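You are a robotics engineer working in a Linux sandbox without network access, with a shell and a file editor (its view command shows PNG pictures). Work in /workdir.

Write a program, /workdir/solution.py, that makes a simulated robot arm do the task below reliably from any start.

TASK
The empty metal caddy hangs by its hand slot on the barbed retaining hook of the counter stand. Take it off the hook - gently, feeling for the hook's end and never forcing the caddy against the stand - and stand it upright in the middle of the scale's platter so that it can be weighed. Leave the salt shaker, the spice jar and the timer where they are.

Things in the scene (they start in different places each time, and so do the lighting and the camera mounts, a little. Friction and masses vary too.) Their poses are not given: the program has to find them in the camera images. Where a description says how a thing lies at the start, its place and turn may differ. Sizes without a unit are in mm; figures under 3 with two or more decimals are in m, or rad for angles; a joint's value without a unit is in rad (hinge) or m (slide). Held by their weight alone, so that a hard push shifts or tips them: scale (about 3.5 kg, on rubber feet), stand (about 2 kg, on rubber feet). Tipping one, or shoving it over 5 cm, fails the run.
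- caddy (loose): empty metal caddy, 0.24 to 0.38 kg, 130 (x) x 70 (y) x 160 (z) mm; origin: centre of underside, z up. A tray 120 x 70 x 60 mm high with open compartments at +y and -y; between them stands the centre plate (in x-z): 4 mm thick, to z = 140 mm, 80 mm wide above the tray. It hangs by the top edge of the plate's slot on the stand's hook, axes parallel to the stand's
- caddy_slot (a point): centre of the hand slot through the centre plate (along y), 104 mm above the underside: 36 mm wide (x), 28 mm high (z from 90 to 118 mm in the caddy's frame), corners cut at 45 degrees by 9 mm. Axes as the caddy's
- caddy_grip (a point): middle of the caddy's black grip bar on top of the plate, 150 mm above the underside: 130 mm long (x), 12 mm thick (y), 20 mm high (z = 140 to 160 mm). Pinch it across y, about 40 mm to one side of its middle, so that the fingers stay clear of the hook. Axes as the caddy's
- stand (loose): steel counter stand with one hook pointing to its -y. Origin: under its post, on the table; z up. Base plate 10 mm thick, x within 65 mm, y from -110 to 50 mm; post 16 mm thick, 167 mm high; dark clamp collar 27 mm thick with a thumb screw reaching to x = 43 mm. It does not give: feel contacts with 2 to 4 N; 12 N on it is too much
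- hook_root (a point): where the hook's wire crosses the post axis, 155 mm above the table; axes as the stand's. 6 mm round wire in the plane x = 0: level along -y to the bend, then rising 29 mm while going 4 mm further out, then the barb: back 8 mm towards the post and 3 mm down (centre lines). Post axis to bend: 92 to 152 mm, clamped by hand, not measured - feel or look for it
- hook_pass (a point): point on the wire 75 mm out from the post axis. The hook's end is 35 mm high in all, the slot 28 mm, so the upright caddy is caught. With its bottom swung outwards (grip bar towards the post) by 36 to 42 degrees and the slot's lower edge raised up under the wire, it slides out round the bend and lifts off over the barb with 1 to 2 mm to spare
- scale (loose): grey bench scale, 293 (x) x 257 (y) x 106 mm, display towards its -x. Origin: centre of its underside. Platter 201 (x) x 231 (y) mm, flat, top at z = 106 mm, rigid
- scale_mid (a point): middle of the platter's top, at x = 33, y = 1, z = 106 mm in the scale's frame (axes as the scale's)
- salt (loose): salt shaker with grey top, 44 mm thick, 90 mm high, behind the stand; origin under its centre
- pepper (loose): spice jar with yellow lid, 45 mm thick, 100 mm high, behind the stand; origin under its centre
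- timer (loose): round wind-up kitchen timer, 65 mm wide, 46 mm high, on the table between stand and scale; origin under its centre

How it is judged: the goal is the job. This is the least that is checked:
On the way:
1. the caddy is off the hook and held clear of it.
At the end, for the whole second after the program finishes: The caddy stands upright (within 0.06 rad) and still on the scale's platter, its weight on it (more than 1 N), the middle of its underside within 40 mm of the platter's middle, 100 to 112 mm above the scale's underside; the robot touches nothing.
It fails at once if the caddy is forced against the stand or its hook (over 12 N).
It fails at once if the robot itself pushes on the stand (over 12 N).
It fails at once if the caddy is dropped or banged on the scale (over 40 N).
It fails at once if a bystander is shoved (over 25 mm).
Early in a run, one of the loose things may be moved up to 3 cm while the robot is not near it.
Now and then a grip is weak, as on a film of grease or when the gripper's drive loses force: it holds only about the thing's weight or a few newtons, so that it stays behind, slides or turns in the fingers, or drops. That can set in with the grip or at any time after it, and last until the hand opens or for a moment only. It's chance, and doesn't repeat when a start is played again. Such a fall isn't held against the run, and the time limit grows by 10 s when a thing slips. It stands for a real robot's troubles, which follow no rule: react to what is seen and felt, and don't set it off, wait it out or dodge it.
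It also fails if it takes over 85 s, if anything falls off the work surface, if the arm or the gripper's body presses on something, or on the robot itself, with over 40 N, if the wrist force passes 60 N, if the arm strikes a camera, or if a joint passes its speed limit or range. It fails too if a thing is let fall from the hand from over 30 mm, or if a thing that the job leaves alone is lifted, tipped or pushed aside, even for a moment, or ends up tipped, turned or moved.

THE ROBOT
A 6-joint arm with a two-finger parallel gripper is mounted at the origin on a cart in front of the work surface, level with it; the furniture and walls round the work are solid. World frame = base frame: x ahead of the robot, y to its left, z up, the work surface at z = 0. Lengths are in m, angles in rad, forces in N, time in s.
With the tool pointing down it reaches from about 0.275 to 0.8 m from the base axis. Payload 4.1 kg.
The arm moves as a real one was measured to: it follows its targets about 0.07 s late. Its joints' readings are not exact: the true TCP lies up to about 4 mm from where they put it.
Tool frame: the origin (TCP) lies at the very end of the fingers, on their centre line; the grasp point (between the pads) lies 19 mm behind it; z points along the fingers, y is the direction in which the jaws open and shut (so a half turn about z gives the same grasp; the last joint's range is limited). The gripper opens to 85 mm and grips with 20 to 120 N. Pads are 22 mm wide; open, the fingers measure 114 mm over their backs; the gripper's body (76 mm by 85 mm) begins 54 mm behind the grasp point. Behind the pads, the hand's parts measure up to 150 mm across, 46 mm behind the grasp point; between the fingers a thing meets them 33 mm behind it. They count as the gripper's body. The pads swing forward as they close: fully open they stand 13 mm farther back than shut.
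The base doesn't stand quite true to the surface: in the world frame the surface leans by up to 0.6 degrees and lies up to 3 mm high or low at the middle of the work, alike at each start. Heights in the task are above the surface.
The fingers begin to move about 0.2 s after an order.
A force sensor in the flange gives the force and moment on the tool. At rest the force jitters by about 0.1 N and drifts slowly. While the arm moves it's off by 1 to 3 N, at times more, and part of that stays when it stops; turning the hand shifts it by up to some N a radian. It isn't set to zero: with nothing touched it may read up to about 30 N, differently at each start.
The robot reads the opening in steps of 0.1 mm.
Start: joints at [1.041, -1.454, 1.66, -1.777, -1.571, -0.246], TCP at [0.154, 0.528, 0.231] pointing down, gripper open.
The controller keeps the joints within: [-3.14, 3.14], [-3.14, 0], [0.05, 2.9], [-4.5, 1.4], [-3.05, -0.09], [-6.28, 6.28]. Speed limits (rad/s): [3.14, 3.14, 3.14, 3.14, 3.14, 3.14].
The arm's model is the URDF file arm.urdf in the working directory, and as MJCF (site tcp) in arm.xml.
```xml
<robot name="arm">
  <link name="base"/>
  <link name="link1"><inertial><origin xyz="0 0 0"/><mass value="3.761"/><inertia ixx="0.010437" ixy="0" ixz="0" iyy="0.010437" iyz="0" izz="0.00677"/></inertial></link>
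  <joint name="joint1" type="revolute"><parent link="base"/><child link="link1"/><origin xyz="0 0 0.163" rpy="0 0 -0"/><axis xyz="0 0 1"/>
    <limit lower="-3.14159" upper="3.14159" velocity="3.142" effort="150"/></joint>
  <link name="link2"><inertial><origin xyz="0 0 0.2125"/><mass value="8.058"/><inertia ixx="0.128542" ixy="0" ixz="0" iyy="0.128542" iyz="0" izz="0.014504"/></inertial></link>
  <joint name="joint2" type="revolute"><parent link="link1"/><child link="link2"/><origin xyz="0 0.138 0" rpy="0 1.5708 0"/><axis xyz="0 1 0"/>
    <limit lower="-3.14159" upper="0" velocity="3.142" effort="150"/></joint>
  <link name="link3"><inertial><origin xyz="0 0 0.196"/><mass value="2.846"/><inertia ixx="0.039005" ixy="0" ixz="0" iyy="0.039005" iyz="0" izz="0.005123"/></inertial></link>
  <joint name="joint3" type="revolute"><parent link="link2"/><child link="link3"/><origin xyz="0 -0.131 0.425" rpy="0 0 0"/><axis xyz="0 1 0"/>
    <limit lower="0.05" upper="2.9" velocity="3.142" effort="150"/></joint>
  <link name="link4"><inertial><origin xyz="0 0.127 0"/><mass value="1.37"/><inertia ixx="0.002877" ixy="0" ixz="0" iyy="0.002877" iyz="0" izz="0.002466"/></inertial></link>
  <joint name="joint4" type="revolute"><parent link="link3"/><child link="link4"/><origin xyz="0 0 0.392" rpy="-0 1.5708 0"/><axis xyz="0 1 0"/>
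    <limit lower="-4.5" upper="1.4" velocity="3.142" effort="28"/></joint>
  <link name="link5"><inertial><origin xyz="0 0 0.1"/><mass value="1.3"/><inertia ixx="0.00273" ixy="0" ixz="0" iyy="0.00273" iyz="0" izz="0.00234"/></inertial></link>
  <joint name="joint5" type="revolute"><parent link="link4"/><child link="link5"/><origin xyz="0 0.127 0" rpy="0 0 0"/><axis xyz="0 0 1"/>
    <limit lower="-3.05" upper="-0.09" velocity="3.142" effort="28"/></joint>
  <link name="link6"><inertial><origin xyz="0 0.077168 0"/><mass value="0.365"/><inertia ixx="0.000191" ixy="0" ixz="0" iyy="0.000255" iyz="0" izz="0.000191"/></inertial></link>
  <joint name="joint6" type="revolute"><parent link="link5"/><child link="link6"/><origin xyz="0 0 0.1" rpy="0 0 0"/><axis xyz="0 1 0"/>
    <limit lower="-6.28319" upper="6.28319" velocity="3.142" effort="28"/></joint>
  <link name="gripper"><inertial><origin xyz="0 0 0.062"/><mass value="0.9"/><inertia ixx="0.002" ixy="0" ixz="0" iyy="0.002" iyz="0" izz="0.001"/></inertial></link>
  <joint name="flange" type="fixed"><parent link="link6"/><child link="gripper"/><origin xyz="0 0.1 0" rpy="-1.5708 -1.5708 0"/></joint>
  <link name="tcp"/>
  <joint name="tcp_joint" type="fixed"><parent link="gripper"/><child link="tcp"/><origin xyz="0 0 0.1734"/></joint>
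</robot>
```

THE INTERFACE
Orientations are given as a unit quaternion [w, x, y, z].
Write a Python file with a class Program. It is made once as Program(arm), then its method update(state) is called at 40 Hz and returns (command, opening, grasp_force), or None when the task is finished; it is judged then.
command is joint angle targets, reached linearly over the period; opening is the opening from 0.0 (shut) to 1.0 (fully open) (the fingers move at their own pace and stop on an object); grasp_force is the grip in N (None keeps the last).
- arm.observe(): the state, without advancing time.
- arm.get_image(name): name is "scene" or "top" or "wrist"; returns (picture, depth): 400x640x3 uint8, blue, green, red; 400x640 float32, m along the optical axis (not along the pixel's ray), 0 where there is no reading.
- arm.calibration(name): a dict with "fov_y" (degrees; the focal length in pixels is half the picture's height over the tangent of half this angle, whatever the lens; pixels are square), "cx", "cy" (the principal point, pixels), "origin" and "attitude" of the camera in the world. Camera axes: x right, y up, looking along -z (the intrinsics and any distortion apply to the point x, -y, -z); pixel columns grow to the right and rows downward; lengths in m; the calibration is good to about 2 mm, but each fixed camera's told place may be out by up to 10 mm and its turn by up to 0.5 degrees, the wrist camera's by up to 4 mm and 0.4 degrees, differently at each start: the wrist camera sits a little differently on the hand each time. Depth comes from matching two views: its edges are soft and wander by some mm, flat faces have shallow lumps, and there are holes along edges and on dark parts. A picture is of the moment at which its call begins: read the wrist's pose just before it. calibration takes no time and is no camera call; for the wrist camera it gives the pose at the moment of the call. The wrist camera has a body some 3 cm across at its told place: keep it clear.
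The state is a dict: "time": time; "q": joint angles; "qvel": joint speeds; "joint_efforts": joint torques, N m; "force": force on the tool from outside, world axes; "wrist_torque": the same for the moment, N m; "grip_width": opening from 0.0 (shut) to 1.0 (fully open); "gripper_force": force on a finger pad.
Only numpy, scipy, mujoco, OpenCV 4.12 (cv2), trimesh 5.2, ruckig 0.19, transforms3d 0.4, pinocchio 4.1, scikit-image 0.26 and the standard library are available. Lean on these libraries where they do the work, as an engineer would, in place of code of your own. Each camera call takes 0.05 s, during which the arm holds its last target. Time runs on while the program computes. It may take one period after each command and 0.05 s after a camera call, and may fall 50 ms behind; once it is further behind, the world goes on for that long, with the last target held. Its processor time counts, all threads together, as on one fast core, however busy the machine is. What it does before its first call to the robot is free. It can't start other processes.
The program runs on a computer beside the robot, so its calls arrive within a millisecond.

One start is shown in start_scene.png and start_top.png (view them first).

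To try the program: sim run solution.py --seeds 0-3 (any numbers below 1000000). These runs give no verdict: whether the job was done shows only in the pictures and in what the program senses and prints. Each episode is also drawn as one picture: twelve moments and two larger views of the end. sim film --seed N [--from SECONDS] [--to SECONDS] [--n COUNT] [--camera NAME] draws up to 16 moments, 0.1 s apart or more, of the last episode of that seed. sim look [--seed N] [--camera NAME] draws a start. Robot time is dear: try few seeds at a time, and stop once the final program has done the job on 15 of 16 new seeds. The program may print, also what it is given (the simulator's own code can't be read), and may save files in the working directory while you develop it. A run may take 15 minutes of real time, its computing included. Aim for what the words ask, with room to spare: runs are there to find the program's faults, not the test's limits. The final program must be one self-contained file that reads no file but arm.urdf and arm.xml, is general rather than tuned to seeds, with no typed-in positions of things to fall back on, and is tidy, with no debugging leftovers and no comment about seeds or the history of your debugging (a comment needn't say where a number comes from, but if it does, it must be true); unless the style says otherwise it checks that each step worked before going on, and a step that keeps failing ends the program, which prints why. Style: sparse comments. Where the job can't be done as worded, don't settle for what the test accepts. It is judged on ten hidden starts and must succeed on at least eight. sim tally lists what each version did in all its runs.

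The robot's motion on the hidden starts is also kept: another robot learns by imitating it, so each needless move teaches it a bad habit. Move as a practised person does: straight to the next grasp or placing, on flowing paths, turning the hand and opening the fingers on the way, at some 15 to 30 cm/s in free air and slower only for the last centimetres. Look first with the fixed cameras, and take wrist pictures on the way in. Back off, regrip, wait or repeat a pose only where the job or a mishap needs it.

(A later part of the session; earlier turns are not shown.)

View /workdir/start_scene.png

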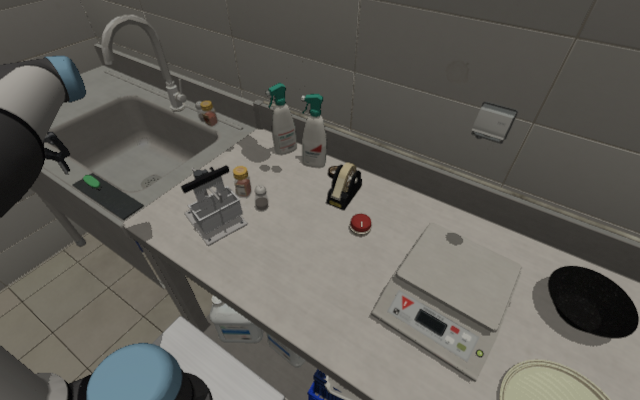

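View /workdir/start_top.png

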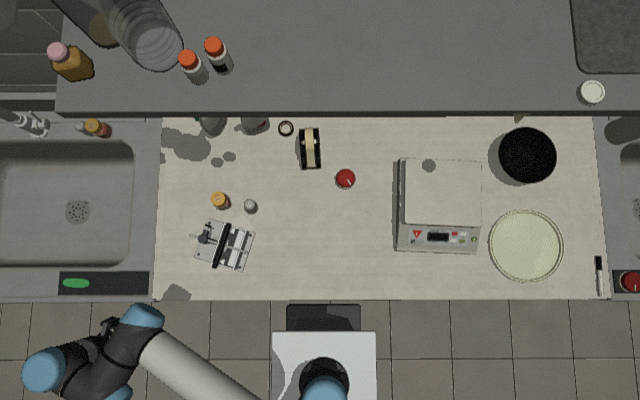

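```bash
cd /workdir; cp solution.py v1.py; cat > solution.py <<'E'
"""Take the caddy off its barbed hook and stand it in the middle of the scale's platter.

Poses are 4x4 matrices in metres; boxes and model outlines are given in millimetres.
"""
from collections import deque
from itertools import product

import cv2
import mujoco
import numpy as np
from scipy.cluster.hierarchy import fclusterdata
from scipy.spatial.transform import Rotation

cv2.setNumThreads(1)
inv, norm = np.linalg.inv, np.linalg.norm

MM = 1e-3
DT = 0.025
UP = np.array([0.0, 0.0, 1.0])
WORKSPACE = (270, -650), (800, 600)
ATTEMPTS = 7
PACE = 0.18  # mean speed of a stroke in free air, m/s
TURN_PACE = 0.8  # rad/s
GRIP_FORCE = 100.0
AJAR = 0.55
STANDOFF = 70 * MM
LOOK_HEIGHT = 0.31
CRUISE = 45 * MM  # underside above the platter
TILT = np.radians(48)  # leaves 3.5 mm each side at the barb; the tray allows it near the hook's end
SLOT_HEIGHT = 104 * MM
HANGING_HEIGHT = 144 * MM
PLATTER_HEIGHT = 106 * MM
PLATTER_HALF = np.array([100.5, 115.5]) * MM


class Mishap(Exception):
    """A step did not work, but may when tried again."""


# ---------------------------------------------------------------- geometry

def pose(p=(0, 0, 0), R=np.eye(3)):
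    T = np.eye(4)
    T[:3, :3], T[:3, 3] = R, p
    return T


def posed(p=(0, 0, 0), yaw=0.0, tilt=0.0, roll=0.0):
    return pose(p, Rotation.from_euler("ZXY", [yaw, tilt, roll]).as_matrix())


def rotation(vector):
    return Rotation.from_rotvec(vector).as_matrix()


def turn_between(start, end):
    return Rotation.from_matrix(end[:3, :3] @ start[:3, :3].T).as_rotvec()


def heading(vector):
    return np.arctan2(vector[1], vector[0])


def levelled(T, up):
    """The pose turned by the least that points its z along up."""
    return pose(T[:3, 3], Rotation.align_vectors([up], [T[:3, 2]])[0].as_matrix() @ T[:3, :3])


def apply(T, points):
    return points @ T[:3, :3].T + T[:3, 3]


def local(T, points):
    return (points - T[:3, 3]) @ T[:3, :3]


def inside(points, low, high):
    return np.all((points > np.multiply(low, MM)) & (points < np.multiply(high, MM)), axis=-1)


class Boxes:
    """Surface of axis-aligned boxes."""

    def __init__(self, *boxes):
        faces = []
        for corners, axis, side in product(np.array(boxes) * MM, range(3), range(2)):
            face = corners.copy()
            face[:, axis] = corners[side, axis]
            faces.append([*face, np.eye(3)[axis] * (2 * side - 1)])
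        self.low, self.high, self.normal = np.array(faces, np.float32).transpose(1, 0, 2)

    def offsets(self, points, eye):
        """Distance and direction of each point from the nearest face turned to the eye."""
        seen = np.sum((eye - self.low) * self.normal, axis=1) > 0
        p = np.ascontiguousarray(points.T, np.float32)[:, None]
        gaps = p - np.clip(p, self.low[seen].T[..., None], self.high[seen].T[..., None])
        gap = gaps[:, (gaps * gaps).sum(0).argmin(0), np.arange(len(points))].T
        distance = norm(gap, axis=1) + 1e-9
        return distance, gap / distance[:, None]


class Wire:
    """Surface of a round wire along a polyline."""

    def __init__(self, radius, *corners):
        corners = np.array(corners) * MM
        self.radius, self.start, self.span = radius * MM, corners[:-1], np.diff(corners, axis=0)
        self.centre_line = np.linspace(corners[:-1], corners[1:], 60).reshape(-1, 3)

    def offsets(self, points, eye):
        p = points[:, None] - self.start
        along = np.clip(np.sum(p * self.span, 2) / np.sum(self.span ** 2, 1), 0, 1)
        gaps = p - along[..., None] * self.span
        gap = gaps[np.arange(len(points)), (gaps * gaps).sum(2).argmin(1)]
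        distance = norm(gap, axis=1) + 1e-9
        return distance - self.radius, gap / distance[:, None]


# The caddy's frame has its origin in the middle of the slot, the hook's at the bend.
CADDY = Boxes([(-65, -6, 36), (65, 6, 56)], [(-40, -2, -44), (40, 2, 36)],
              [(-60, -2, -104), (60, 2, -44)], [(-60, -35, -104), (60, 35, -100)],
              [(-60, -35, -104), (60, -32, -42)], [(-60, 32, -104), (60, 35, -42)],
              [(-60, -35, -104), (-57.5, 35, -42)], [(57.5, -35, -104), (60, 35, -42)])
CADDY_BOX = np.array([(-66, -38, -105), (66, 38, 58)])
CADDY_CORNERS = np.array([*product((-60, 60), (-35, 35), (-104, -42)),
                          *product((-65, 65), (-6, 6), (56,))]) * MM
HOOK = Wire(3, (0, 220, 0), (0, 0, 0), (0, -4, 29), (0, 4, 26))
OPEN_PADS = Boxes([(-11, 42.5, -51.5), (11, 50, -13)], [(-11, -50, -51.5), (11, -42.5, -13)])
HAND_BOXES = [((-16, -45, -56), (16, 45, 2)), ((-45, -80, -200), (45, 80, -52)),
              ((45, -5, -170), (95, 40, -120))]
SCALE_BOX = (-190, -145, -120), (190, 145, 8)

# Grasps are poses of the tool in the caddy's frame. The usual one is on the side away
# from the thumb screw, with the camera over the hook; the others are for a fallen caddy.
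BAR_GRASP = posed(np.array([-40, 0, 27]) * MM, tilt=np.pi)
HALF_TURN = posed(yaw=np.pi)
END_GRASPS = [posed(np.array([-45, 0, 46]) * MM, tilt=np.pi, roll=lean) @ pose(19 * MM * UP)
              for lean in np.radians([55, 80])]
SIDE_GRASPS = [posed(np.array([-55, -9 * side, 46]) * MM, tilt=side * np.pi / 2) for side in (1, -1)]
GRASPS = [caddy_turn @ grasp @ tool_turn
          for tool_turn in (np.eye(4), HALF_TURN)
          for grasp in (BAR_GRASP, *END_GRASPS, *SIDE_GRASPS)
          for caddy_turn in (np.eye(4), HALF_TURN)]


def mid_passage(up):
    """How far (mm) beyond the bend the tilted slot has the most room, at a height above it."""
    return np.interp(up, (0, 15, 21, 27, 42), (0, -1.8, 0, 3.2, 8))


# ---------------------------------------------------------------- seeing

class View:
    """One camera picture as a grid of points; a wrist picture is halved and rid of the hand."""

    def __init__(self, picture, depth, calibration, shift=0.0, hand=None):
        w, x, y, z = calibration["attitude"]
        self.eye = calibration["origin"] + shift
        self.camera = pose(self.eye, Rotation.from_quat([x, y, z, w]).as_matrix() * [1, -1, -1])
        self.hand = hand
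        focal = depth.shape[0] / 2 / np.tan(np.radians(calibration["fov_y"]) / 2)
        u = np.float32((np.arange(depth.shape[1]) - calibration["cx"]) / focal)
        v = np.float32((np.arange(depth.shape[0]) - calibration["cy"]) / focal)
        self.grey = cv2.cvtColor(picture, cv2.COLOR_BGR2GRAY)
        self.valid = depth > 0
        if hand is not None:
            step = cv2.morphologyEx(depth, cv2.MORPH_GRADIENT, np.ones((3, 3)))[::2, ::2]
            depth, u, v, self.grey = depth[::2, ::2].copy(), u[::2], v[::2], self.grey[::2, ::2]
            self.valid = step < 0.06 * depth
        self.grid = cv2.merge([depth * u, depth * v[:, None], depth])
        if hand is not None:
            self.valid &= ~(self.mask(hand, (-16, -60, -56), (16, 60, 3)) | self.mask(hand, *HAND_BOXES[1]))

    def mask(self, frame, low, high):
        """Pixels whose points lie in a box of the given frame."""
        points = cv2.transform(self.grid, (inv(frame) @ self.camera)[:3] / MM)
        return (cv2.inRange(points, np.float64(low), np.float64(high)) > 0) & self.valid

    def layer(self, table, low, high):
        """Pixels over the workspace between two heights (mm) above the table."""
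        return self.mask(table, (*WORKSPACE[0], low), (*WORKSPACE[1], high))

    def points(self, mask, count=4000):
        chosen = np.flatnonzero(mask)
        return apply(self.camera, self.grid.reshape(-1, 3)[chosen[::len(chosen) // count + 1]])

    def crop(self, frame, low, high, count=4000):
        return self.points(self.mask(frame, low, high), count)


def patches(mask, least):
    """Connected parts of a mask, largest first."""
    _, labels, stats, _ = cv2.connectedComponentsWithStats(cv2.dilate(np.uint8(mask), np.ones((3, 3))))
    for label in 1 + np.argsort(-stats[1:, cv2.CC_STAT_AREA])[:6]:
        part = (labels == label) & mask
        if np.count_nonzero(part) >= least:
            yield part


def clusters(points, gap, least):
    """Groups of points more than a gap apart, largest first."""
    if len(points) >= least:
        labels = fclusterdata(points, gap, criterion="distance")
        counts = np.bincount(labels)
        for label in np.argsort(-counts)[:np.sum(counts >= least)]:
            yield points[labels == label]


def fit(model, T, points, eye, scales, free=(1, 1, 1, 1, 1, 1)):
    """Robust ICP of a model to points; returns the pose and the points' distances from it."""
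    free, lever = np.flatnonzero(free), 0.05
    for scale in scales:
        p = local(T, points)
        distance, normal = model.offsets(p, local(T, eye))
        weight = 1 / (1 + (distance / (scale * MM)) ** 2) ** 2
        J = np.c_[normal, np.cross(p, normal) / lever][:, free]
        step = np.zeros(6)
        step[free] = np.linalg.solve((J.T * weight) @ J + 0.5 * np.eye(len(free)),
                                     J.T @ (weight * distance))
        T = T @ pose(step[:3], rotation(step[3:] / lever))
    return T, np.abs(distance)


def fit_plane(points):
    """Frame on the nearly level plane that most of the points lie on."""
    if len(points) < 50:
        raise Mishap("the surface is not in sight")
    A = np.c_[points[:, :2], np.ones(len(points))]
    plane = np.array([0, 0, np.median(points[:, 2])])
    for band in (12, 6, 4):
        near = np.abs(A @ plane - points[:, 2]) < band * MM
        plane = np.linalg.lstsq(A[near], points[near, 2], rcond=None)[0]
    return pose(plane[2] * UP, rotation([plane[1], -plane[0], 0]))


def find_table(view):
    return fit_plane(view.points(view.layer(pose(), -40, 40), 2500))


def find_camera_shift(view, hand):
    """Error in the wrist camera's told place, in tool axes, from the open pads."""
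    points = view.crop(hand, (-18, -55, -44), (18, 55, -20), 800)
    pads, distance = fit(OPEN_PADS, hand, points, view.eye, np.geomspace(4, 0.7, 8), (1, 1, 0, 0, 0, 0))
    heels = local(pads, view.crop(pads, (-8, -49, -58), (8, 49, -44)))
    heels = heels[np.abs(heels[:, 1]) > 44 * MM, 2]
    if np.sum(distance < MM) < 100 or len(heels) < 15:
        return np.zeros(3)
    return -local(hand, pads[:3, 3]) - (np.median(heels) + 51.5 * MM) * UP


def find_hanging_caddy(view, table):
    """Rough pose from the black bar, turned so that the post is on its +y side."""
    dark = view.grey < 0.75 * np.median(view.grey[view.layer(table, -10, 10)])
    for points in clusters(local(table, view.points(view.layer(table, 178, 215) & dark, 300)), 0.022, 25):
        dx, dy, *middle = cv2.fitLine(np.float32(points[:, :2]), cv2.DIST_L1, 0, 1e-4, 1e-3).ravel()
        caddy = posed([*middle, HANGING_HEIGHT], heading([dx, dy]))
        p = local(caddy, points)
        along = p[np.abs(p[:, 1]) < 10 * MM, 0]
        if len(along) < 0.6 * len(p) or not 0.06 < np.ptp(along) < 0.16:
            continue
        caddy = table @ caddy @ pose([(along.min() + along.max()) / 2, 0, 0])
        across = local(caddy, view.crop(caddy, (-50, -110, -5), (50, 110, 28)))[:, 1]
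        return caddy if np.sum(across > 25 * MM) >= np.sum(across < -25 * MM) else caddy @ HALF_TURN
    return None


def fit_caddy(view, guesses, reach=10):
    """The caddy's best pose within about reach (mm) of any of the guesses, or None."""
    scales = np.r_[np.geomspace(reach / 2, 1.5, 4 + reach // 3), 1.5]
    best, most = None, 0
    for guess in guesses:
        mask = view.mask(guess, CADDY_BOX[0] - reach, CADDY_BOX[1] + reach)
        points = view.points(mask, 700)
        if len(points) < 100:
            continue
        caddy, distance = fit(CADDY, guess, points, view.eye, scales)
        p, good = local(caddy, points), distance < 2 * MM
        near, on_bar = inside(p, *CADDY_BOX).sum(), np.sum(good & (p[:, 2] > 36 * MM))
        score = (2 * good.sum() - near) * np.count_nonzero(mask) / len(points)
        if good.sum() > max(80, 0.75 * near) and on_bar >= 4 and score > most:
            best, most = caddy, score
    return best


def guess_fallen(view, table, platter):
    """Resting poses of the caddy round each heap of points that is neither table nor scale."""
    mask = view.layer(table, 14, 140) | view.mask(platter, (-190, -190, 0), (190, 190, 175))
    mask &= ~view.mask(platter, *SCALE_BOX) | view.mask(table, (-1e4, -1e4, -1e4), (0, 0, 0))
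    for points in clusters(view.points(mask, 1500), 0.025, 40):
        middle = np.percentile(points, (3, 97), axis=0).mean(0)
        if np.ptp(points, axis=0).max() < 0.08:
            continue
        on_scale = np.all(np.abs(local(platter, middle)[:2]) < PLATTER_HALF)
        floor = platter if on_scale else table
        spot = apply(floor, local(floor, middle) * [1, 1, 0])
        for (tilt, roll, height), yaw in product(
                [(0, 0, 80), (np.pi / 2, 0, 35), (0, np.pi / 2, 62)], np.radians(range(0, 360, 30))):
            yield posed(spot + height * MM * UP, yaw, tilt, roll) @ pose(24 * MM * UP)


def guess_hook(view, caddy):
    """Rough pose of the bend from the barb's top, seen beyond the hanging caddy."""
    barb = view.crop(caddy, (-18, -130, 28), (18, -11, 50))
    if len(barb) < 6:
        raise Mishap("the hook's end is not in sight")
    return posed(np.median(barb, axis=0) - 30 * MM * UP, heading(caddy[:3, 0]))


def fit_hook(view, guess, caddy):
    points = view.crop(guess, (-9, -15, -8), (9, 72, 40), 500)
    points = points[~inside(local(caddy, points), (-70, -8, -50), (70, 8, 70))]
    if len(points) < 30:
        return None
    hook, distance = fit(HOOK, guess, points, view.eye, np.geomspace(4, 1, 9), (1, 1, 1, 0, 0, 1))
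    return hook if np.mean(distance < 1.5 * MM) > 0.6 else None


def find_platter(view, table):
    """Middle of the platter's top, from a picture that shows all of it."""
    for part in patches(view.layer(table, 99, 113), 500):
        points = local(table, view.points(part & (cv2.blur(np.float32(part), (5, 5)) > 0.5)))
        middle, size, angle = cv2.minAreaRect(np.float32(points[:, :2]))
        if np.abs(np.sort(size) - 2 * PLATTER_HALF).max() < 25 * MM:
            x, y, _ = apply(table, np.r_[middle, PLATTER_HEIGHT])
            return posed([x, y, PLATTER_HEIGHT], np.radians(angle + 90 * (size[0] > size[1])))
    return None


def refine_platter(view, guess):
    """Shift a guess by the least that brings all the platter's visible points onto it."""
    part = next(patches(view.mask(guess, (-165, -180, -12), (165, 180, 12)), 1500), None)
    if part is None:
        return None
    top = guess @ fit_plane(local(guess, view.points(part, 2000)))
    flat = view.points(part & view.mask(top, (-165, -180, -2.5), (165, 180, 2.5)))
    low, high = np.percentile(local(top, flat)[:, :2], (0.3, 99.7), axis=0)
    bounds = np.sort([high - PLATTER_HALF, low + PLATTER_HALF], axis=0)
    return top @ pose([*np.clip(0, *bounds), 0])


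# ---------------------------------------------------------------- moving

class Kinematics:
    def __init__(self):
        self.model = mujoco.MjModel.from_xml_path("arm.xml")
        self.data = mujoco.MjData(self.model)

    def forward(self, q):
        self.data.qpos[:] = q
        mujoco.mj_kinematics(self.model, self.data)
        return pose(self.data.site_xpos[0], self.data.site_xmat[0].reshape(3, 3))

    def inverse(self, target, q):
        J = np.zeros((6, 6))
        for _ in range(3):
            T = self.forward(q)
            mujoco.mj_comPos(self.model, self.data)
            mujoco.mj_jacSite(self.model, self.data, J[:3], J[3:], 0)
            error = np.r_[target[:3, 3] - T[:3, 3], turn_between(T, target)]
            q = q + np.linalg.solve(J.T @ J + 1e-6 * np.eye(6), J.T @ error)
        return np.clip(q, self.model.jnt_range[:, 0] + 0.02, self.model.jnt_range[:, 1] - 0.02)


class Path:
    """A pose over time: overlapping minimum-jerk strokes plus a steady creep."""

    def __init__(self, start):
        self.base, self.strokes, self.creep, self.now = start, [], np.zeros(3), 0.0

    def at(self, time):
        p, R = self.base[:3, 3], self.base[:3, :3]
        for shift, turn, start, duration in self.strokes:
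            s = min(max((time - start) / duration, 0), 1)
            share = s ** 3 * (10 - 15 * s + 6 * s * s)
            p, R = p + share * shift, rotation(share * turn) @ R
        return pose(p, R)

    @property
    def here(self):
        return self.at(self.now)

    @property
    def goal(self):
        return self.at(np.inf)

    @property
    def left(self):
        return max([start + duration - self.now for *_, start, duration in self.strokes], default=0)

    def advance(self):
        self.now += DT
        self.base = pose(self.creep * DT) @ self.base
        if self.left < -DT:
            self.base, self.strokes = self.goal, []

    def add(self, shift, duration, delay=0.0, turn=np.zeros(3)):
        self.strokes.append((shift, turn, self.now + delay, duration))

    def to(self, target, duration=0.6, delay=0.0):
        """Add a stroke to a pose, stretched if it would be too fast; returns its duration."""
        goal = self.goal
        shift, turn = target[:3, 3] - goal[:3, 3], turn_between(goal, target)
        duration = max(duration, norm(shift) / PACE, norm(turn) / TURN_PACE)
        self.add(shift, duration, delay, turn)
        return duration

    def reframe(self, offset):
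        """Follow the frame at an offset from the one followed so far."""
        here = self.here
        self.base = pose(self.base[:3, 3] + here[:3, :3] @ offset[:3, 3], self.base[:3, :3] @ offset[:3, :3])

    def brake(self):
        """Replace the plan by the second half of a short stroke."""
        before, here = self.at(self.now - DT), self.here
        speed, spin = (here[:3, 3] - before[:3, 3]) / DT, turn_between(before, here) / DT
        time = max(DT, norm(speed) / 1.5, norm(spin) / 7)
        shift, turn = speed * time / 1.875, spin * time / 1.875
        self.base = pose(here[:3, 3] - shift, rotation(-turn) @ here[:3, :3])
        self.strokes, self.creep = [(2 * shift, 2 * turn, self.now - time, 2 * time)], np.zeros(3)


# ---------------------------------------------------------------- the job

class Program:
    """Steps are generators that yield once a period. The path steers the caddy's frame,
    and self.grasp, the tool's pose in that frame, turns it into the hand's path."""

    def __init__(self, arm):
        self.arm = arm
        self.kinematics = Kinematics()
        self.steps = self.run()
        self.wrenches = deque(maxlen=12)
        self.opening = 1.0
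        self.grasp = self.pinched = BAR_GRASP
        self.camera_shift = np.zeros(3)
        self.holding = self.watching = False
        self.calm_from = 0.0
        self.state = self.path = self.q = None
        self.caddy = self.hook = self.platter = None

    def update(self, state):
        self.state = state
        self.wrenches.append(np.r_[state["force"], state["wrist_torque"]])
        try:
            next(self.steps)
        except StopIteration:
            return None
        self.path.advance()
        self.q = self.kinematics.inverse(self.path.here @ self.grasp, self.q)
        return self.q, self.opening, GRIP_FORCE

    def run(self):
        self.q = np.array(self.state["q"])
        self.path = Path(self.hand @ inv(self.grasp))
        for _ in range(ATTEMPTS):
            try:
                yield from self.attempt()
                print("The caddy stands on the platter.")
                return
            except Mishap as reason:
                print(f"{self.state['time']:.1f} s: {reason}")
            self.watching = False
            self.path.brake()
            yield from self.wait(self.path.left + 0.2)
        print(f"Giving up after {ATTEMPTS} attempts.")

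    def attempt(self):
        if self.caddy is None:
            self.survey()
            yield from self.reach()
            yield from self.pinch()
        elif self.holding:
            yield from self.take_stock()
        if not self.holding:
            view = yield from self.search()
            if self.is_placed():
                return
            yield from self.come_over(view)
            yield from self.pinch()
        if self.is_hooked(self.carried):
            yield from self.unhook()
        else:
            yield from self.raise_clear()
        yield from self.carry()
        yield from self.set_down()
        yield from self.let_go()

    # -- sensing and waiting

    @property
    def hand(self):
        return self.kinematics.forward(self.state["q"])

    @property
    def carried(self):
        return self.hand @ inv(self.grasp)

    def set_grasp(self, grasp):
        self.path.reframe(self.grasp @ inv(grasp))
        self.grasp = grasp

    def is_hooked(self, caddy):
        wire = local(caddy, apply(self.hook, HOOK.centre_line))
        return inside(wire, (-21, -6, -17), (21, 6, 17)).any()

    def is_placed(self):
        caddy = inv(self.platter) @ self.caddy
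        foot = apply(caddy, -SLOT_HEIGHT * UP)
        return caddy[2, 2] > np.cos(0.04) and norm(foot[:2]) < 20 * MM and abs(foot[2]) < 5 * MM

    def fixed_view(self, name):
        return View(*self.arm.get_image(name), self.arm.calibration(name))

    def wrist_view(self):
        # The arm holds its target during the call, so the target is sent a little ahead.
        self.path.advance()
        yield
        hand = self.kinematics.forward(self.arm.observe()["q"])
        calibration = self.arm.calibration("wrist")
        self.calm_from = max(self.calm_from, self.path.now + 0.3)
        return View(*self.arm.get_image("wrist"), calibration, hand[:3, :3] @ self.camera_shift, hand)

    def change(self):
        """Force and moment now, less their level a moment ago."""
        past = np.array(self.wrenches)
        return past[-1] - np.median(past[:-4], axis=0)

    def is_jolted(self):
        """Whether the moment leaves its trend; it is much less noisy than the force."""
        moments = np.array(self.wrenches)[:, 3:] @ self.hand[:3, :3]
        step = moments[-1] - moments[-6:-3].mean(0)
        step[0] -= moments[-6:-3, 0].mean() - moments[-11:-8, 0].mean()
        return np.any(np.abs(step) > (0.3, 0.1, 0.1))

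    def tick(self):
        yield
        if not self.watching:
            return
        if self.state["gripper_force"] < GRIP_FORCE / 2 or self.state["grip_width"] < 0.07:
            raise Mishap("the grip gave way")
        hooked = self.is_hooked(self.carried)
        if norm(self.change()[:3]) > (6 if hooked else 15):
            raise Mishap("the caddy bumped into something")
        if self.path.now > self.calm_from and self.is_jolted():
            yield from self.check_grasp()

    def wait(self, time):
        end = self.path.now + time
        while self.path.now < end - 1e-6:
            yield from self.tick()

    def finish(self, early=0.0):
        yield from self.wait(self.path.left - early)

    def follow_slip(self, view, caddy):
        """Take over where the caddy is between the pads; returns how far it has slipped."""
        was, seen = inv(self.grasp), inv(view.hand) @ caddy
        angle = turn_between(was, seen)[1]
        held = pose([seen[0, 3], was[1, 3], seen[2, 3]], rotation([0, angle, 0]) @ was[:3, :3])
        self.set_grasp(inv(held))
        return max(norm(held[:3, 3] - was[:3, 3]), 50 * MM * abs(angle))

    def check_grasp(self):
        view = yield from self.wrist_view()
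        caddy = fit_caddy(view, [view.hand @ inv(self.grasp)])
        if caddy is None or self.follow_slip(view, caddy) > 2 * MM:
            raise Mishap("the caddy slipped")
        return view

    def check_hook(self, view, caddy):
        hook = fit_hook(view, self.hook, caddy)
        if hook is not None:
            self.hook = hook

    # -- taking hold

    def survey(self):
        calibration = self.arm.calibration("wrist")
        self.camera_shift = find_camera_shift(View(*self.arm.get_image("wrist"), calibration), self.hand)
        caddy = None
        for name in ("top", "scene"):
            view = self.fixed_view(name)
            table = find_table(view)
            if caddy is None:
                caddy = find_hanging_caddy(view, table)
            if self.platter is None:
                self.platter = find_platter(view, table)
            if caddy is not None and self.platter is not None:
                self.caddy = posed([*caddy[:2, 3], HANGING_HEIGHT], heading(caddy[:3, 0]))
                return
        raise Mishap("the caddy or the scale is not in sight")

    def reach(self):
        duration = self.path.to(pose(STANDOFF * UP) @ self.caddy)
        self.opening = AJAR
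        yield from self.wait(0.8 * duration)
        view = yield from self.wrist_view()
        rough = find_hanging_caddy(view, find_table(view))
        caddy = None if rough is None else fit_caddy(view, [rough], 24)
        if caddy is None:
            raise Mishap("the wrist camera does not see the caddy")
        self.caddy = caddy

    def pinch(self):
        down = STANDOFF * (self.caddy @ self.grasp)[:3, 2]
        self.path.to(pose(-down) @ self.caddy)
        self.path.add(down, 1.1)
        yield from self.wait(0.4)
        view = yield from self.wrist_view()
        caddy = fit_caddy(view, [self.caddy])
        if caddy is None or norm(caddy[:3, 3] - self.caddy[:3, 3]) > 6 * MM:
            raise Mishap("the caddy is not where it was")
        self.caddy = caddy
        self.path.to(caddy, self.path.left)
        yield
        if self.hook is None:
            self.hook = fit_hook(view, guess_hook(view, caddy), caddy)
            if self.hook is None:
                raise Mishap("the hook can't be made out")
        yield from self.wait(self.path.left - 0.32)
        self.opening = 0.0
        yield from self.finish()
        if self.is_hooked(caddy):
            view = self.fixed_view("top")
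            platter = find_platter(view, find_table(view))
            if platter is not None:
                self.platter = platter
        end = self.path.now + 1.0
        while self.state["gripper_force"] < GRIP_FORCE / 2 and self.path.now < end:
            yield
        if self.state["grip_width"] < 0.07 or self.state["gripper_force"] < GRIP_FORCE / 2:
            raise Mishap("the fingers have no firm hold of the bar")
        self.holding, self.pinched = True, self.grasp

    # -- off the hook

    def on_hook(self, out, up, tilt):
        """Caddy pose with the slot so far (mm) beyond and above the bend."""
        return self.hook @ posed([0, -out * MM, up * MM], tilt=-tilt)

    def hook_place(self, caddy):
        seen = inv(self.hook) @ caddy
        return -seen[1, 3] / MM, seen[2, 3] / MM, np.arctan2(seen[1, 2], seen[2, 2])

    def unhook(self):
        out, up, tilt = self.hook_place(self.path.here)
        if up > 12:
            # Perched on top of the barb after a slip, it is already past the narrows.
            self.path.to(self.on_hook(out + 4, up + 26, tilt), 1.4)
            self.path.to(self.on_hook(45, 100, tilt), 1.1, 1.0)
            self.watching, self.calm_from = True, self.path.now + 0.6
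            yield from self.wait(1.3)
        else:
            yield from self.slide_out(min(out, -12))
            yield from self.feel_for_end()
            yield from self.lift_over_barb()
        view = yield from self.check_grasp()
        if self.is_hooked(view.hand @ inv(self.grasp)):
            raise Mishap("the caddy is still on the hook")

    def slide_out(self, start):
        self.path.to(self.on_hook(start, 0, 0), 0.55)
        self.path.to(self.on_hook(1, 0.5, TILT), 1.9, 0.2)
        yield from self.wait(0.4)
        self.watching = True
        view = yield from self.check_grasp()
        yield from self.tick()
        self.check_hook(view, view.hand @ inv(self.grasp))
        self.path.to(self.on_hook(1, 0.5, TILT))
        yield from self.finish(0.3)
        view = yield from self.check_grasp()
        yield from self.tick()
        self.check_hook(view, view.hand @ inv(self.grasp))
        self.path.to(self.on_hook(3, 0.5, TILT), 0.35)

    def feel_for_end(self):
        """Creep outwards until the slot's top edge touches the rising wire."""
        self.path.creep = -7 * MM * self.hook[:3, 1]
        self.calm_from = np.inf
        while self.path.left > 0.1 or self.change()[3:] @ self.hook[:3, 0] < 0.2:
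            if self.hook_place(self.path.here)[0] > 12:
                self.calm_from = 0.0
                raise Mishap("the hook's end was not felt where it was seen")
            yield from self.tick()
        self.path.brake()
        self.calm_from = self.path.now + 0.5
        out, up, _ = self.hook_place(self.carried)
        error = out - (7.9 + 0.14 * up)
        if abs(error) > 2.5:
            raise Mishap("the caddy touched before the hook's end")
        self.hook = self.hook @ pose([0, -error * MM, 0])

    def lift_over_barb(self):
        self.path.to(self.on_hook(-1.8, 0.5, TILT), 0.6)
        self.path.to(self.on_hook(-1.8, 19.5, TILT), 1.1, 0.05)
        self.path.to(self.on_hook(5, 42, TILT), 0.9, 0.7)
        self.path.to(self.on_hook(35, 100, TILT), 1.1, 1.05)
        yield from self.wait(0.2)
        yield from self.check_grasp()
        yield from self.finish(0.68)

    # -- onto the scale

    def over_platter(self, caddy, height):
        """Where a caddy turned like this one is set down, and the corner it lands on."""
        up = self.platter[:3, 2]
        corner = min(CADDY_CORNERS, key=lambda corner: up @ caddy[:3, :3] @ corner)
        lean = (levelled(caddy, up) - caddy)[:3, :3] @ corner
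        return pose(self.platter[:3, 3] + (SLOT_HEIGHT + height) * up + lean, caddy[:3, :3]), corner

    def righted(self):
        """The path's goal turned so that the caddy, as it was first pinched, is upright."""
        slip = self.grasp @ inv(self.pinched)
        return levelled(self.path.goal @ slip, self.platter[:3, 2]) @ inv(slip)

    def carry(self):
        upright = self.righted()
        above, _ = self.over_platter(upright, CRUISE)
        if self.pinched[2, 2] < -0.9:
            self.path.to(pose(self.path.goal[:3, 3], upright[:3, :3]), 1.4)
        else:
            # Picked up lying: the hand will be level once it is righted, and must point outwards.
            yaw = heading(above[:3, 3]) - 0.3 - heading((upright @ self.grasp)[:3, 2])
            self.path.to(pose(self.path.goal[:3, 3], rotation(yaw * UP) @ self.path.goal[:3, :3]))
        self.path.to(pose(above[:3, 3], self.path.goal[:3, :3]), 1.2)
        self.watching = True
        yield from self.finish(0.21 * self.path.left)
        view = yield from self.check_grasp()
        platter = refine_platter(view, self.platter)
        if platter is None:
            raise Mishap("the platter is not where it was")
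        self.platter = platter

    def set_down(self):
        upright, up = self.righted(), self.platter[:3, 2]
        duration = self.path.to(self.over_platter(upright, CRUISE)[0])
        yield from self.wait(duration - 0.6)
        landing, corner = self.over_platter(upright, 0)
        self.path.to(pose(3 * MM * up) @ landing, 0.9)
        yield from self.finish(0.2)
        self.watching = False
        self.path.creep = -9 * MM * up
        while self.path.left > 0.05 or self.change()[2] < 3:
            if up @ (self.path.here - landing)[:3, 3] < -6 * MM:
                raise Mishap("the platter was not felt")
            yield
        self.path.brake()
        if up @ upright[:3, 2] < np.cos(0.025):
            # It has turned in the fingers: roll it flat about the edge it stands on.
            grasp = self.grasp
            self.set_grasp(pose(-corner) @ grasp)
            self.path.to(levelled(self.path.goal, up), 1.5)
            yield from self.finish()
            self.set_grasp(grasp)

    def release(self):
        self.caddy, self.holding, self.opening = self.carried, False, AJAR
        end = self.path.now + 1.0
        while self.state["grip_width"] < 0.36 and self.path.now < end:
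            yield
        tool = self.hand[:3, 2]
        self.path.add(-STANDOFF * (0.6 + 0.4 * abs(tool[2])) * tool, 0.75)
        yield from self.finish()

    def let_go(self):
        yield from self.release()
        view = yield from self.wrist_view()
        caddy = fit_caddy(view, [self.caddy])
        if caddy is not None:
            self.caddy = caddy
        if caddy is None or not self.is_placed():
            raise Mishap("the caddy does not stand where it was put")

    # -- after a mishap

    def take_stock(self):
        """See what has become of the caddy; if it is still on the hook, hang it up to grip anew."""
        if self.state["grip_width"] < 0.07:
            return
        view = yield from self.wrist_view()
        caddy = fit_caddy(view, [
            view.hand @ posed([0, 0, slide - 19 * MM], roll=roll) @ pose(19 * MM * UP) @ inv(self.pinched)
            for slide, roll in product((0, 15 * MM), np.radians(range(-45, 46, 15)))], 18)
        if self.state["grip_width"] < 0.07:
            return
        if caddy is None:
            raise Mishap("the caddy can't be made out between the fingers")
        self.follow_slip(view, caddy)
        if self.is_hooked(caddy):
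            yield from self.hang_back()

    def hang_back(self):
        out, up, tilt = self.hook_place(self.path.here)
        if up > 6:
            up += 0.8 * max(0, out - mid_passage(up))
            self.path.to(self.on_hook(mid_passage(up), up, TILT), 0.9)
            for height in np.linspace(up, 1, 5)[1:]:
                self.path.to(self.on_hook(mid_passage(height), height, TILT), 0.6, self.path.left - 0.3)
        else:
            self.path.to(self.on_hook(min(out, 0), 0, tilt), 0.9)
        out = min(out, -25)
        self.path.to(self.on_hook(out, 0, 0), 0.4 + 1.8 * tilt, self.path.left - 0.2)
        self.path.to(self.on_hook(out, -10, 0), 0.6, self.path.left - 0.3)
        yield from self.finish()
        yield from self.release()

    def search(self):
        if self.opening != AJAR:
            yield from self.release()
        last = self.path.goal @ self.grasp
        spots = [self.caddy[:3, 3]]
        if self.hook is not None:
            spots += list(np.linspace(self.hook[:3, 3], self.platter[:3, 3], 3))
        self.set_grasp(BAR_GRASP)
        self.path.add(max(0, LOOK_HEIGHT - 0.02 - last[2, 3]) * UP, 0.7)
        yield from self.wait(0.3)
        for x, y, _ in spots:
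            tool = levelled(pose([x, y, LOOK_HEIGHT], last[:3, :3]), -UP)
            self.path.to(tool @ inv(self.grasp))
            yield from self.finish()
            view = yield from self.wrist_view()
            platter = refine_platter(view, self.platter)
            self.platter = self.platter if platter is None else platter
            caddy = self.recognise(view)
            if caddy is not None:
                self.caddy = caddy
                return view
        raise Mishap("the caddy is nowhere to be seen")

    def recognise(self, view):
        table = find_table(view)
        guesses = [self.caddy, find_hanging_caddy(view, table)]
        if self.hook is not None:
            guesses += [self.on_hook(-15, -11, 0), self.on_hook(5, 19, 0.35)]
        caddy = fit_caddy(view, [guess for guess in guesses if guess is not None], 24)
        if caddy is None:
            caddy = fit_caddy(view, guess_fallen(view, table, self.platter), 30)
        caddy = None if caddy is None else fit_caddy(view, [caddy])
        if caddy is not None and self.hook is not None and caddy[:3, 0] @ self.hook[:3, 0] < 0:
            caddy = caddy @ HALF_TURN
        return caddy

    def come_over(self, view):
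        """Choose a grasp from above that is clear of everything else, and go to its standoff."""
        hanging = self.hook is None or self.is_hooked(self.caddy)
        others = view.points(view.valid & ~view.mask(self.caddy, CADDY_BOX[0] - 4, CADDY_BOX[1] + 4), 30000)
        others = others[others[:, 2] > 12 * MM]

        def cost(grasp):
            tool = self.caddy @ grasp
            p = local(tool, others)
            blocked = sum(inside(p, (*low[:2], -400), high).sum() for low, high in HAND_BOXES) > 4
            if blocked or tool[2, 2] > -0.75 or tool[2, 3] < 4 * MM:
                return np.inf
            camera_off = norm(apply(grasp, np.array([74, 0, 0]) * MM)[:2])
            return norm(turn_between(view.hand, tool)) + 3 * grasp[2, 2] + 15 * camera_off

        grasp = BAR_GRASP if hanging else min(GRASPS, key=cost)
        if not hanging and cost(grasp) == np.inf:
            raise Mishap("there is no room to grasp the caddy where it lies")
        self.set_grasp(grasp)
        over = pose(-STANDOFF * (self.caddy @ grasp)[:3, 2]) @ self.caddy
        drop = max(0, (self.path.goal @ grasp)[2, 3] - (over @ grasp)[2, 3])
        duration = self.path.to(pose(drop * UP) @ over)
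        self.path.to(over, 0.8, duration - 0.4)
        yield from self.finish(0.3)

    def raise_clear(self):
        """Lift a caddy that is off the hook to carrying height, first out from under the wire."""
        corners = apply(self.path.goal, CADDY_CORNERS)
        x, y, z = local(self.hook, corners).T
        if x.min() < 0.02 and x.max() > -0.02 and y.max() > -0.025 and z.max() < 0:
            self.path.add(np.clip(-z.max() - 0.012, 0, 0.06) * UP, 0.7)
            self.path.add(-(y.max() + 0.025) * self.hook[:3, 1], 1.0, 0.5)
        rise = self.platter[2, 3] + CRUISE - corners[:, 2].min()
        rise -= (self.path.goal - self.path.here)[2, 3]
        if rise > 0.01:
            self.path.add(rise * UP, 0.5 + rise / PACE, max(0, self.path.left - 0.3))
        self.watching, self.calm_from = True, self.path.now + 0.5
        yield from self.finish(0.4)
E
cat > mock.py <<'E'
"""Home-made mock-up of the scene, for exercising the recovery logic offline."""
import os; os.environ['OPENBLAS_NUM_THREADS']='1'; os.environ['OMP_NUM_THREADS']='1'
import numpy as np, mujoco, sys, re, io, contextlib, cv2, pickle, traceback
from scipy.spatial.transform import Rotation as Rot
from collections import deque
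import solution as S
def box(lo,hi,extra=''):
    lo,hi=np.array(lo)/1e3,np.array(hi)/1e3; return '<geom type="box" pos="%f %f %f" size="%f %f %f" %s/>'%(*(lo+hi)/2,*(hi-lo)/2,extra)
def cap(a,b,r,extra='',t='capsule'): return '<geom type="%s" fromto="%f %f %f %f %f %f" size="%f" %s/>'%(t,*np.array(a)/1e3,*np.array(b)/1e3,r/1e3,extra)
DARK='rgba=".1 .1 .1 1"'
def build(r):
    sx,sy,yaw=r.uniform(.39,.58),r.uniform(.18,.33),np.radians(r.uniform(-25,38)); L=r.uniform(92,152); m=r.uniform(.24,.38)
    px,py,pyaw=r.uniform(.435,.575),r.uniform(-.35,-.22),np.radians(r.uniform(-12,10))
    R=Rot.from_euler('z',yaw); at=lambda x,y,z:R.apply([x,y,z])+[sx,sy,0]
    x=open('/workdir/arm.xml').read(); A='contype="2" conaffinity="1" mass="0" group="3"'; A2='contype="4" conaffinity="1" mass="0" group="3"'; A3='contype="2" conaffinity="5" mass="0" group="3"'
    x=re.sub(r'(<body name="\w+")',r'\1 gravcomp="1"',x)
    G={'joint2':cap((0,0,0),(0,0,425),55,A2)+cap((0,-138,0),(0,10,0),62,A2.replace('conaffinity="1"','conaffinity="0"')),'joint3':cap((0,0,0),(0,0,392),42,A)+cap((0,0,392),(0,60,392),45,A),'joint4':cap((0,127,-15),(0,127,30),45,A3),'joint5':cap((0,-15,100),(0,30,100),45,A3),'joint6':cap((0,60,0),(0,100,0),40,A3,'cylinder')}
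    for j,g in G.items(): x=re.sub(r'(<joint name="%s"[^>]*>)'%j,lambda k:k.group(1)+g,x)
    H='contype="2" conaffinity="1" mass="0" '+DARK
    hand='<site name="ft"/>'+box((-38,-42,0),(38,42,100),H)+box((-19,-62,70),(19,62,105),H)+box((-15,-20,100),(15,20,121),H)+'<geom type="sphere" pos=".074 .018 .03" size=".017" %s/>'%A
    for s,n in ((1,'a'),(-1,'b')):
        lo,hi=sorted((0,s*7.5)); l2,h2=sorted((s*6,s*15))
        hand+='<body name="f%s" pos="0 0 .1734" gravcomp="1"><joint name="f%s" type="slide" axis="0 %f -.2925" range="-.001 .04444" armature=".5" damping="60"/><inertial pos="0 0 0" mass=".03" diaginertia="1e-5 1e-5 1e-5"/>'%(n,n,s*.9563)
        hand+=box((-11,lo,-38.5),(11,hi,0),'name="p%s" priority="1" friction=".9" solref=".004 1" solimp=".95 .99 .001" '%n+H)+box((-12,l2,-70),(12,h2,-45),H)+box((-7,l2,-46),(7,h2,-8),H)+'</body>'
    x=x.replace('<site name="tcp" pos="0 0 0.1734"/>','<site name="tcp" pos="0 0 0.1734"/>'+hand)
    w='<geom name="table" type="box" pos=".55 0 -.02" size=".32 .9 .02" rgba=".6 .6 .6 1"/><geom type="box" pos="-.05 0 -.03" size=".2 .16 .02" contype="0" conaffinity="0"/><geom name="wall" type="box" pos=".91 0 .4" size=".02 1 .4"/><geom name="shelf" type="box" pos=".74 0 .69" size=".16 .5 .012" group="3"/>'
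    w+='<body name="stand" pos="%f %f 0" euler="0 0 %f">'%(sx,sy,yaw)+box((-65,-110,0),(65,50,10))+cap((0,0,10),(0,0,160),8,'','cylinder')+cap((0,0,143),(0,0,167),13.5,DARK,'cylinder')+cap((0,0,155),(43,0,155),7,DARK,'cylinder')+cap((0,180-L,155),(0,-L,155),3)+cap((0,-L,155),(0,-L-4,184),3)+cap((0,-L-4,184),(0,-L+4,181),3)+'</body>'
    w+='<body name="scale" pos="%f %f 0" euler="0 0 %f">'%(px,py,pyaw)+box((-100.5,-115.5,90),(100.5,115.5,106))+box((-105,-128,0),(113,128,88))+box((-180,-128,0),(-105,128,35))+'<geom type="box" pos="-.135 0 .04" size=".045 .128 .02" euler="0 -.55 0"/></body>'
    while 1:
        t=np.array([r.uniform(.52,.62),r.uniform(-.08,.08)])
        if t[1]-py>.19 and np.linalg.norm(t-at(0,-L/1e3,0)[:2])>.07: break
    for n,p,rad,h in (('timer',t,32,46),('salt',at(.125,-.07,0),22,90),('pepper',at(.125,.02,0),22,100),('bottle',(.8,.22),40,280),('bottle2',(.8,.34),40,280),('tape',(.72,.05),35,100)):
        w+='<body name="%s" pos="%f %f 0">'%(n,p[0],p[1])+cap((0,0,0),(0,0,h),rad,'','cylinder')+'</body>'
    c=box((-65,-6,140),(65,6,160),DARK)+box((-40,-2,118),(40,2,140))+box((-40,-2,60),(40,2,90))+box((-40,-2,90),(-18,2,118))+box((18,-2,90),(40,2,118))+box((-58,-2,4),(58,2,60))+box((-60,-35,0),(60,35,4))
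    for s in (1,-1):
        c+=box((-60,min(32*s,35*s),4),(60,max(32*s,35*s),62))+box((min(57.5*s,60*s),-32,4),(max(57.5*s,60*s),32,62))
        for z in (90,118): c+='<geom type="box" pos="%f 0 %f" size=".00636 .002 .00636" euler="0 .7854 0"/>'%(s*.018,z/1e3)
    w+='<body name="caddy" pos="%f %f %f" euler="0 0 %f"><freejoint/><inertial pos="0 0 %f" mass="%f" diaginertia="%f %f %f"/>'%(*at(0,-r.uniform(.058,.066),.04),yaw,r.uniform(.045,.06),m,m*.0026,m*.0038,m*.002)+c+'</body>'
    x=x.replace('</worldbody>',w+'</worldbody>')
    x=x.replace('<worldbody>','<option timestep=".001" integrator="implicitfast" cone="elliptic" impratio="10" noslip_iterations="2"/><default><geom friction="%f" solref=".008 1" rgba=".55 .55 .55 1"/></default><worldbody>'%r.uniform(.3,.6))
    act=''.join('<position joint="joint%d" kp="%f" kv="%f"/>'%(i+1,k,k*.035) for i,k in enumerate((6000,6000,5000,700,700,400)))+'<motor joint="fa"/><motor joint="fb"/>'
    x=x.replace('</mujoco>','<equality><joint joint1="fa" joint2="fb" solref=".004 1"/></equality><actuator>'+act+'</actuator><sensor><force site="ft"/><torque site="ft"/></sensor></mujoco>')
    return mujoco.MjModel.from_xml_string(x),m,np.array([px,py,.106])
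CAL={'scene':(60.07,[.003,-.368,.786],[.8113,.3391,-.1718,-.4441]),'top':(48.26,[.336,.03,1.428],[.7045,.059,-.0646,-.7042])}
WR=np.array([[0,-.9564,-.2921],[1,0,0],[0,-.2921,.9564]])
class Sim:
    def __init__(s,seed,slip=None):
        s.r=r=np.random.default_rng(seed); s.m,s.mass,s.plat=build(r); s.d=mujoco.MjData(s.m); s.slip=slip; s.slipped=False; s.tg=None; s.weak=False; s.over=False
        s.q=np.array([1.041,-1.454,1.66,-1.777,-1.571,-.246]); s.d.qpos[:6]=s.q; s.d.qpos[6:8]=.04444; s.op=deque([1.]*200,200); s.qs=deque([s.q]*35,35); s.o=1.; s.w=.04444
        s.cerr=r.uniform(-.003,.003,3); s.ferr={n:r.uniform(-.008,.008,3) for n in CAL}; s.bias=r.normal(0,8,6)*[1,1,1,.04,.04,.04]; s.nz=np.zeros(6); s.ns=r.uniform(.7,1.5)
        s.peak={}; s.hist={}; s.pads=[s.m.geom('pa').id,s.m.geom('pb').id]; s.gf=0; s.W=deque(maxlen=10); s.names=[s.m.body(b).name if b else s.m.geom(g).name for g,b in enumerate(s.m.geom_bodyid)]; s.frames=[]; s.qmax=0
        s.step(s.q,.05)
    def step(s,q,T):
        n=int(round(T*1000)); q0=s.q; m,d=s.m,s.d; f=np.zeros(6)
        for i in range(n):
            s.qs.append(q0+(q-q0)*(i+1)/n); d.ctrl[:6]=s.qs[0]; s.op.append(s.o); tgt=s.op[0]*.04444-(.003 if s.op[0]==0 else 0)
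            s.w+=np.clip(tgt-s.w,-7e-5,7e-5); F=100
            if s.tg is None and s.gf>20: s.tg=d.time
            if s.slip and s.tg is not None and not s.over:
                kind,t0,dur,hold=s.slip; s.weak=t0<=d.time-s.tg<t0+dur
                if s.op[0]>.2: s.weak=False; s.over=True
                m.geom_friction[s.pads,0]=hold*s.mass*9.81/200 if s.weak and kind=='grease' else .9
                if s.weak and kind=='drive': F=hold*s.mass*9.81/1.8
            d.ctrl[6:8]=np.clip(40000*(s.w-d.qpos[6]),-F*.956,100)
            mujoco.mj_step(m,d); R=d.site('ft').xmat.reshape(3,3); s.W.append(np.r_[-R@d.sensordata[:3]+[0,0,.96*9.81],-R@d.sensordata[3:]])
            if i%5==4:
                tot={}; s.gf=0
                for k in range(d.ncon):
                    c=d.contact[k]; mujoco.mj_contactForce(m,d,k,f); a,b=s.names[c.geom1],s.names[c.geom2]; v=c.frame.reshape(3,3).T@f[:3]
                    if c.geom1 in s.pads or c.geom2 in s.pads: s.gf+=f[0]/2
                    if a>b: a,b,v=b,a,-v
                    tot[a+'-'+b]=tot.get(a+'-'+b,0)+v
                for k in set(tot)|set(s.hist):
                    if k in('caddy-fa','caddy-fb','fa-fb'): continue
                    h=s.hist.setdefault(k,deque([0]*8,8)); h.append(np.linalg.norm(tot.get(k,0)))
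                    if np.mean(h)>s.peak.get(k,(0,))[0]: s.peak[k]=(round(float(np.mean(h)),1),round(d.time,1))
        s.q=q; s.qmax=max(s.qmax,abs(d.qvel[:6]).max())
    def observe(s):
        d=s.d; s.nz=.7*s.nz+s.r.normal(0,1,6)*s.ns*np.array([.3,.3,.3,.008,.008,.008])*(.3+min(1.5,abs(d.qvel[:6]).max()*8)); W=np.mean(s.W,0)+s.bias+s.nz
        return dict(time=d.time,q=d.qpos[:6].copy(),qvel=d.qvel[:6].copy(),force=W[:3],wrist_torque=W[3:],grip_width=d.qpos[6]/.04444,gripper_force=s.gf)
    def cam(s,n):
        if n=='wrist':
            R=s.d.site('tcp').xmat.reshape(3,3); return 65.67,s.d.site('tcp').xpos+R@[.074,.0182,-.1429],R@WR,R@s.cerr
        f,o,a=CAL[n]; return f,np.array(o),Rot.from_quat(np.roll(a,-1)).as_matrix()*[1,-1,-1],s.ferr[n]
    def calibration(s,n):
        f,o,R,e=s.cam(n); return dict(fov_y=f,cx=320.,cy=200.,origin=o,attitude=np.roll(Rot.from_matrix(R*[1,-1,-1]).as_quat(),1))
    def rays(s,f,o,R,W,H,groups):
        v,u=np.mgrid[:H,:W]; F=H/2/np.tan(np.radians(f)/2); D=(np.stack([(u-W/2)/F,(v-H/2)/F,np.ones(u.shape)],-1)@R.T).reshape(-1,3)
        g=np.zeros(W*H,np.int32); t=np.zeros(W*H); mujoco.mj_multiRay(s.m,s.d,o,D.ravel(),np.array(groups,np.uint8),1,-1,g,t,None,W*H,5.)
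        return g.reshape(H,W),np.maximum(t,0).reshape(H,W)
    def get_image(s,n):
        f,o,R,e=s.cam(n); g,t=s.rays(f,o+e,R,640,400,[1,1,1,0,0,0]); grey=(s.m.geom_rgba[g,0]*255).astype(np.uint8)
        dp=t*(1+s.r.normal(0,.002,t.shape)); dp[(grey<40)&(cv2.blur(s.r.normal(0,1,t.shape),(4,4))>.3)]=0; s.step(s.q,.05)
        return np.dstack([grey]*3),dp.astype(np.float32)
    def shot(s,txt):
        c=s.d.body('caddy').xpos; o=np.array([c[0]-.55,c[1]-.25,.4]); z=np.r_[c[:2],.13]-o; z/=np.linalg.norm(z); x=np.cross(z,[0,0,1]); x/=np.linalg.norm(x)
        g,t=s.rays(42,o,np.c_[x,np.cross(z,x),z],320,240,[1,1,1,0,0,0]); col=np.random.default_rng(1).integers(60,255,(999,3)); im=col[s.m.geom_bodyid[g]].astype(np.uint8); im[cv2.morphologyEx(g.astype(np.float32),cv2.MORPH_GRADIENT,np.ones((2,2)))>0]=0
        cv2.putText(im,txt,(3,14),0,.45,(255,255,255),1); s.frames.append(im)
def run(job,film=None):
    seed,slip=job; s=Sim(seed,slip); out=io.StringIO(); P=S.Program(s); tag=None; nxt=film[0] if film else 1e9; qr=[]
    with contextlib.redirect_stdout(out):
      try:
        while s.d.time<95:
            r=P.update(s.observe())
            if r is None: break
            s.o=r[1]; s.step(r[0],.025); qr.append(r[0])
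            if film:
                g,names=P.steps,[]
                while g is not None and hasattr(g,'gi_code'): names.append(g.gi_code.co_name); g=g.gi_yieldfrom
                t='/'.join([n for n in names[2:] if n not in('wait','tick','finish','wrist_view')])
                if t!=tag:
                    tag=t; C=S.pose(s.d.body('caddy').xpos,s.d.body('caddy').xmat.reshape(3,3))@S.pose([0,0,.104])
                    print('  %.2f %s'%(s.d.time,t),'' if P.hook is None else np.round(P.hook_place(C),2),np.round(C[:3,3]*1000),np.round(C[2,:3],2))
                if s.d.time>nxt and len(s.frames)<24: s.shot('%.1f %s'%(s.d.time,t)); nxt+=film[1]
      except Exception: print(traceback.format_exc())
    s.step(s.q,.5); c=s.d.body('caddy'); e=c.xpos-s.plat; ok=c.xmat[8]>.998 and np.linalg.norm(e[:2])<.04 and abs(e[2])<.004 and s.gf==0
    if film:
        F=s.frames+[s.frames[0]*0]*(-len(s.frames)%6); cv2.imwrite('pics/m.png',np.vstack([np.hstack(F[i:i+6]) for i in range(0,len(F),6)]))
    pk={k:v for k,v in s.peak.items() if v[0]>{'caddy-stand':8,'caddy-scale':25}.get(k,.5)}
    txt=out.getvalue().replace('The caddy stands on the platter.\n','')
    return '%s %s %s t=%.1f off=%.0f qv=%.1f up=%s %s\n      %s'%('OK  ' if ok else 'FAIL',seed,slip,s.d.time,np.linalg.norm(e[:2])*1000,s.qmax,np.round(c.xmat[6:],1),pk,txt.strip().replace('\n','\n      ' if film or 'Trace' in txt else ' | '))
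def job(i,lo=0,hi=7):
    r=np.random.default_rng(i+999); return i,(['grease','drive'][r.integers(2)],round(r.uniform(lo,hi),2),[99,round(r.uniform(.08,.5),2)][r.integers(2)],round(r.uniform(.8,2),2))
if __name__=='__main__':
    a=sys.argv[1:]
    if a[0]=='one': print(run((int(a[1]),eval(a[2])),eval(a[3])))
    else:
        import multiprocessing as mp
        J=[(i,None) if a[0]=='plain' else job(i,*map(float,a[3:])) for i in range(int(a[1]),int(a[2]))]
        for o in mp.Pool(4).imap(run,J): print(o,flush=True)
E
python3 - <<'E'
import mujoco; print(mujoco.__version__, mujoco.mj_multiRay.__doc__[:900])
E
time python3 mock.py one 0 None "(0,.5)"
```

```text
3.10.0 mj_multiRay(m: mujoco._structs.MjModel, d: mujoco._structs.MjData, pnt: typing.Annotated[numpy.typing.NDArray[numpy.float64], "[3, 1]"], vec: typing.Annotated[numpy.typing.NDArray[numpy.float64], "[m, 1]"], geomgroup: typing.Annotated[numpy.typing.NDArray[numpy.uint8], "[6, 1]"] | None, flg_static: bool, bodyexclude: typing.SupportsInt | typing.SupportsIndex, geomid: typing.Annotated[numpy.typing.NDArray[numpy.int32], "[m, 1]", "flags.writeable"], dist: typing.Annotated[numpy.typing.NDArray[numpy.float64], "[m, 1]", "flags.writeable"], normal: typing.Annotated[numpy.typing.NDArray[numpy.float64], "[m, 1]", "flags.writeable"] | None, nray: typing.SupportsInt | typing.SupportsIndex, cutoff: typing.SupportsFloat | typing.SupportsIndex) -> None

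Intersect multiple rays emanating from a single point, compute normals if given. Similar semantics to mj_ray, but vec, normal and dist are arrays. G
OK   0 None t=12.8 off=3 qv=1.4 up=[-0.  0.  1.] {}
      0.18 reach  [486. 161. 144.] [ 0. -0.  1.]
        2.55 pinch  [486. 161. 144.] [ 0. -0.  1.]
        3.85 unhook/slide_out [-28.56  -9.07   0.  ] [487. 162. 144.] [ 0. -0.  1.]
        4.25 unhook/slide_out/check_grasp [-28.45  -1.08   0.  ] [486. 162. 152.] [ 0. -0.  1.]
        4.32 unhook/slide_out [-2.817e+01  9.900e-01  1.000e-02] [486. 162. 154.] [ 0.   -0.01  1.  ]
        5.68 unhook/slide_out/check_grasp [-1.68  1.14  0.8 ] [476. 137. 154.] [-0.   -0.72  0.7 ]
        5.75 unhook/slide_out [-1.01  1.11  0.82] [476. 137. 154.] [-0.   -0.73  0.68]
        5.78 unhook/feel_for_end [-2.75  1.3   0.82] [476. 137. 154.] [-0.   -0.73  0.68]
        6.65 unhook/lift_over_barb [6.45 1.39 0.84] [473. 128. 154.] [-0.   -0.74  0.67]
        6.85 unhook/lift_over_barb/check_grasp [5.81 1.55 0.84] [473. 128. 154.] [-0.   -0.74  0.67]
        6.93 unhook/lift_over_barb [3.7  2.13 0.84] [474. 130. 155.] [-0.   -0.74  0.67]
        8.15 unhook/check_grasp [ 9.99 55.05  0.84] [471. 124. 208.] [-0.   -0.74  0.67]
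        8.23 carry [14.11 63.44  0.84] [470. 121. 216.] [-0.   -0.74  0.67]
        9.90 carry/check_grasp [310.5  103.31  -0.  ] [ 554. -235.  256.] [-0.01  0.    1.  ]
        9.97 set_down [319.92 103.4    0.  ] [ 557. -246.  256.] [-0.01 -0.    1.  ]
        11.00 let_go/release [338.93  58.1   -0.  ] [ 563. -269.  211.] [-0.01  0.    1.  ]
        12.22 let_go [338.92  57.3   -0.  ] [ 561. -269.  210.] [-0.  0.  1.]

real	0m9.018s
user	0m8.231s
sys	0m0.318s
```

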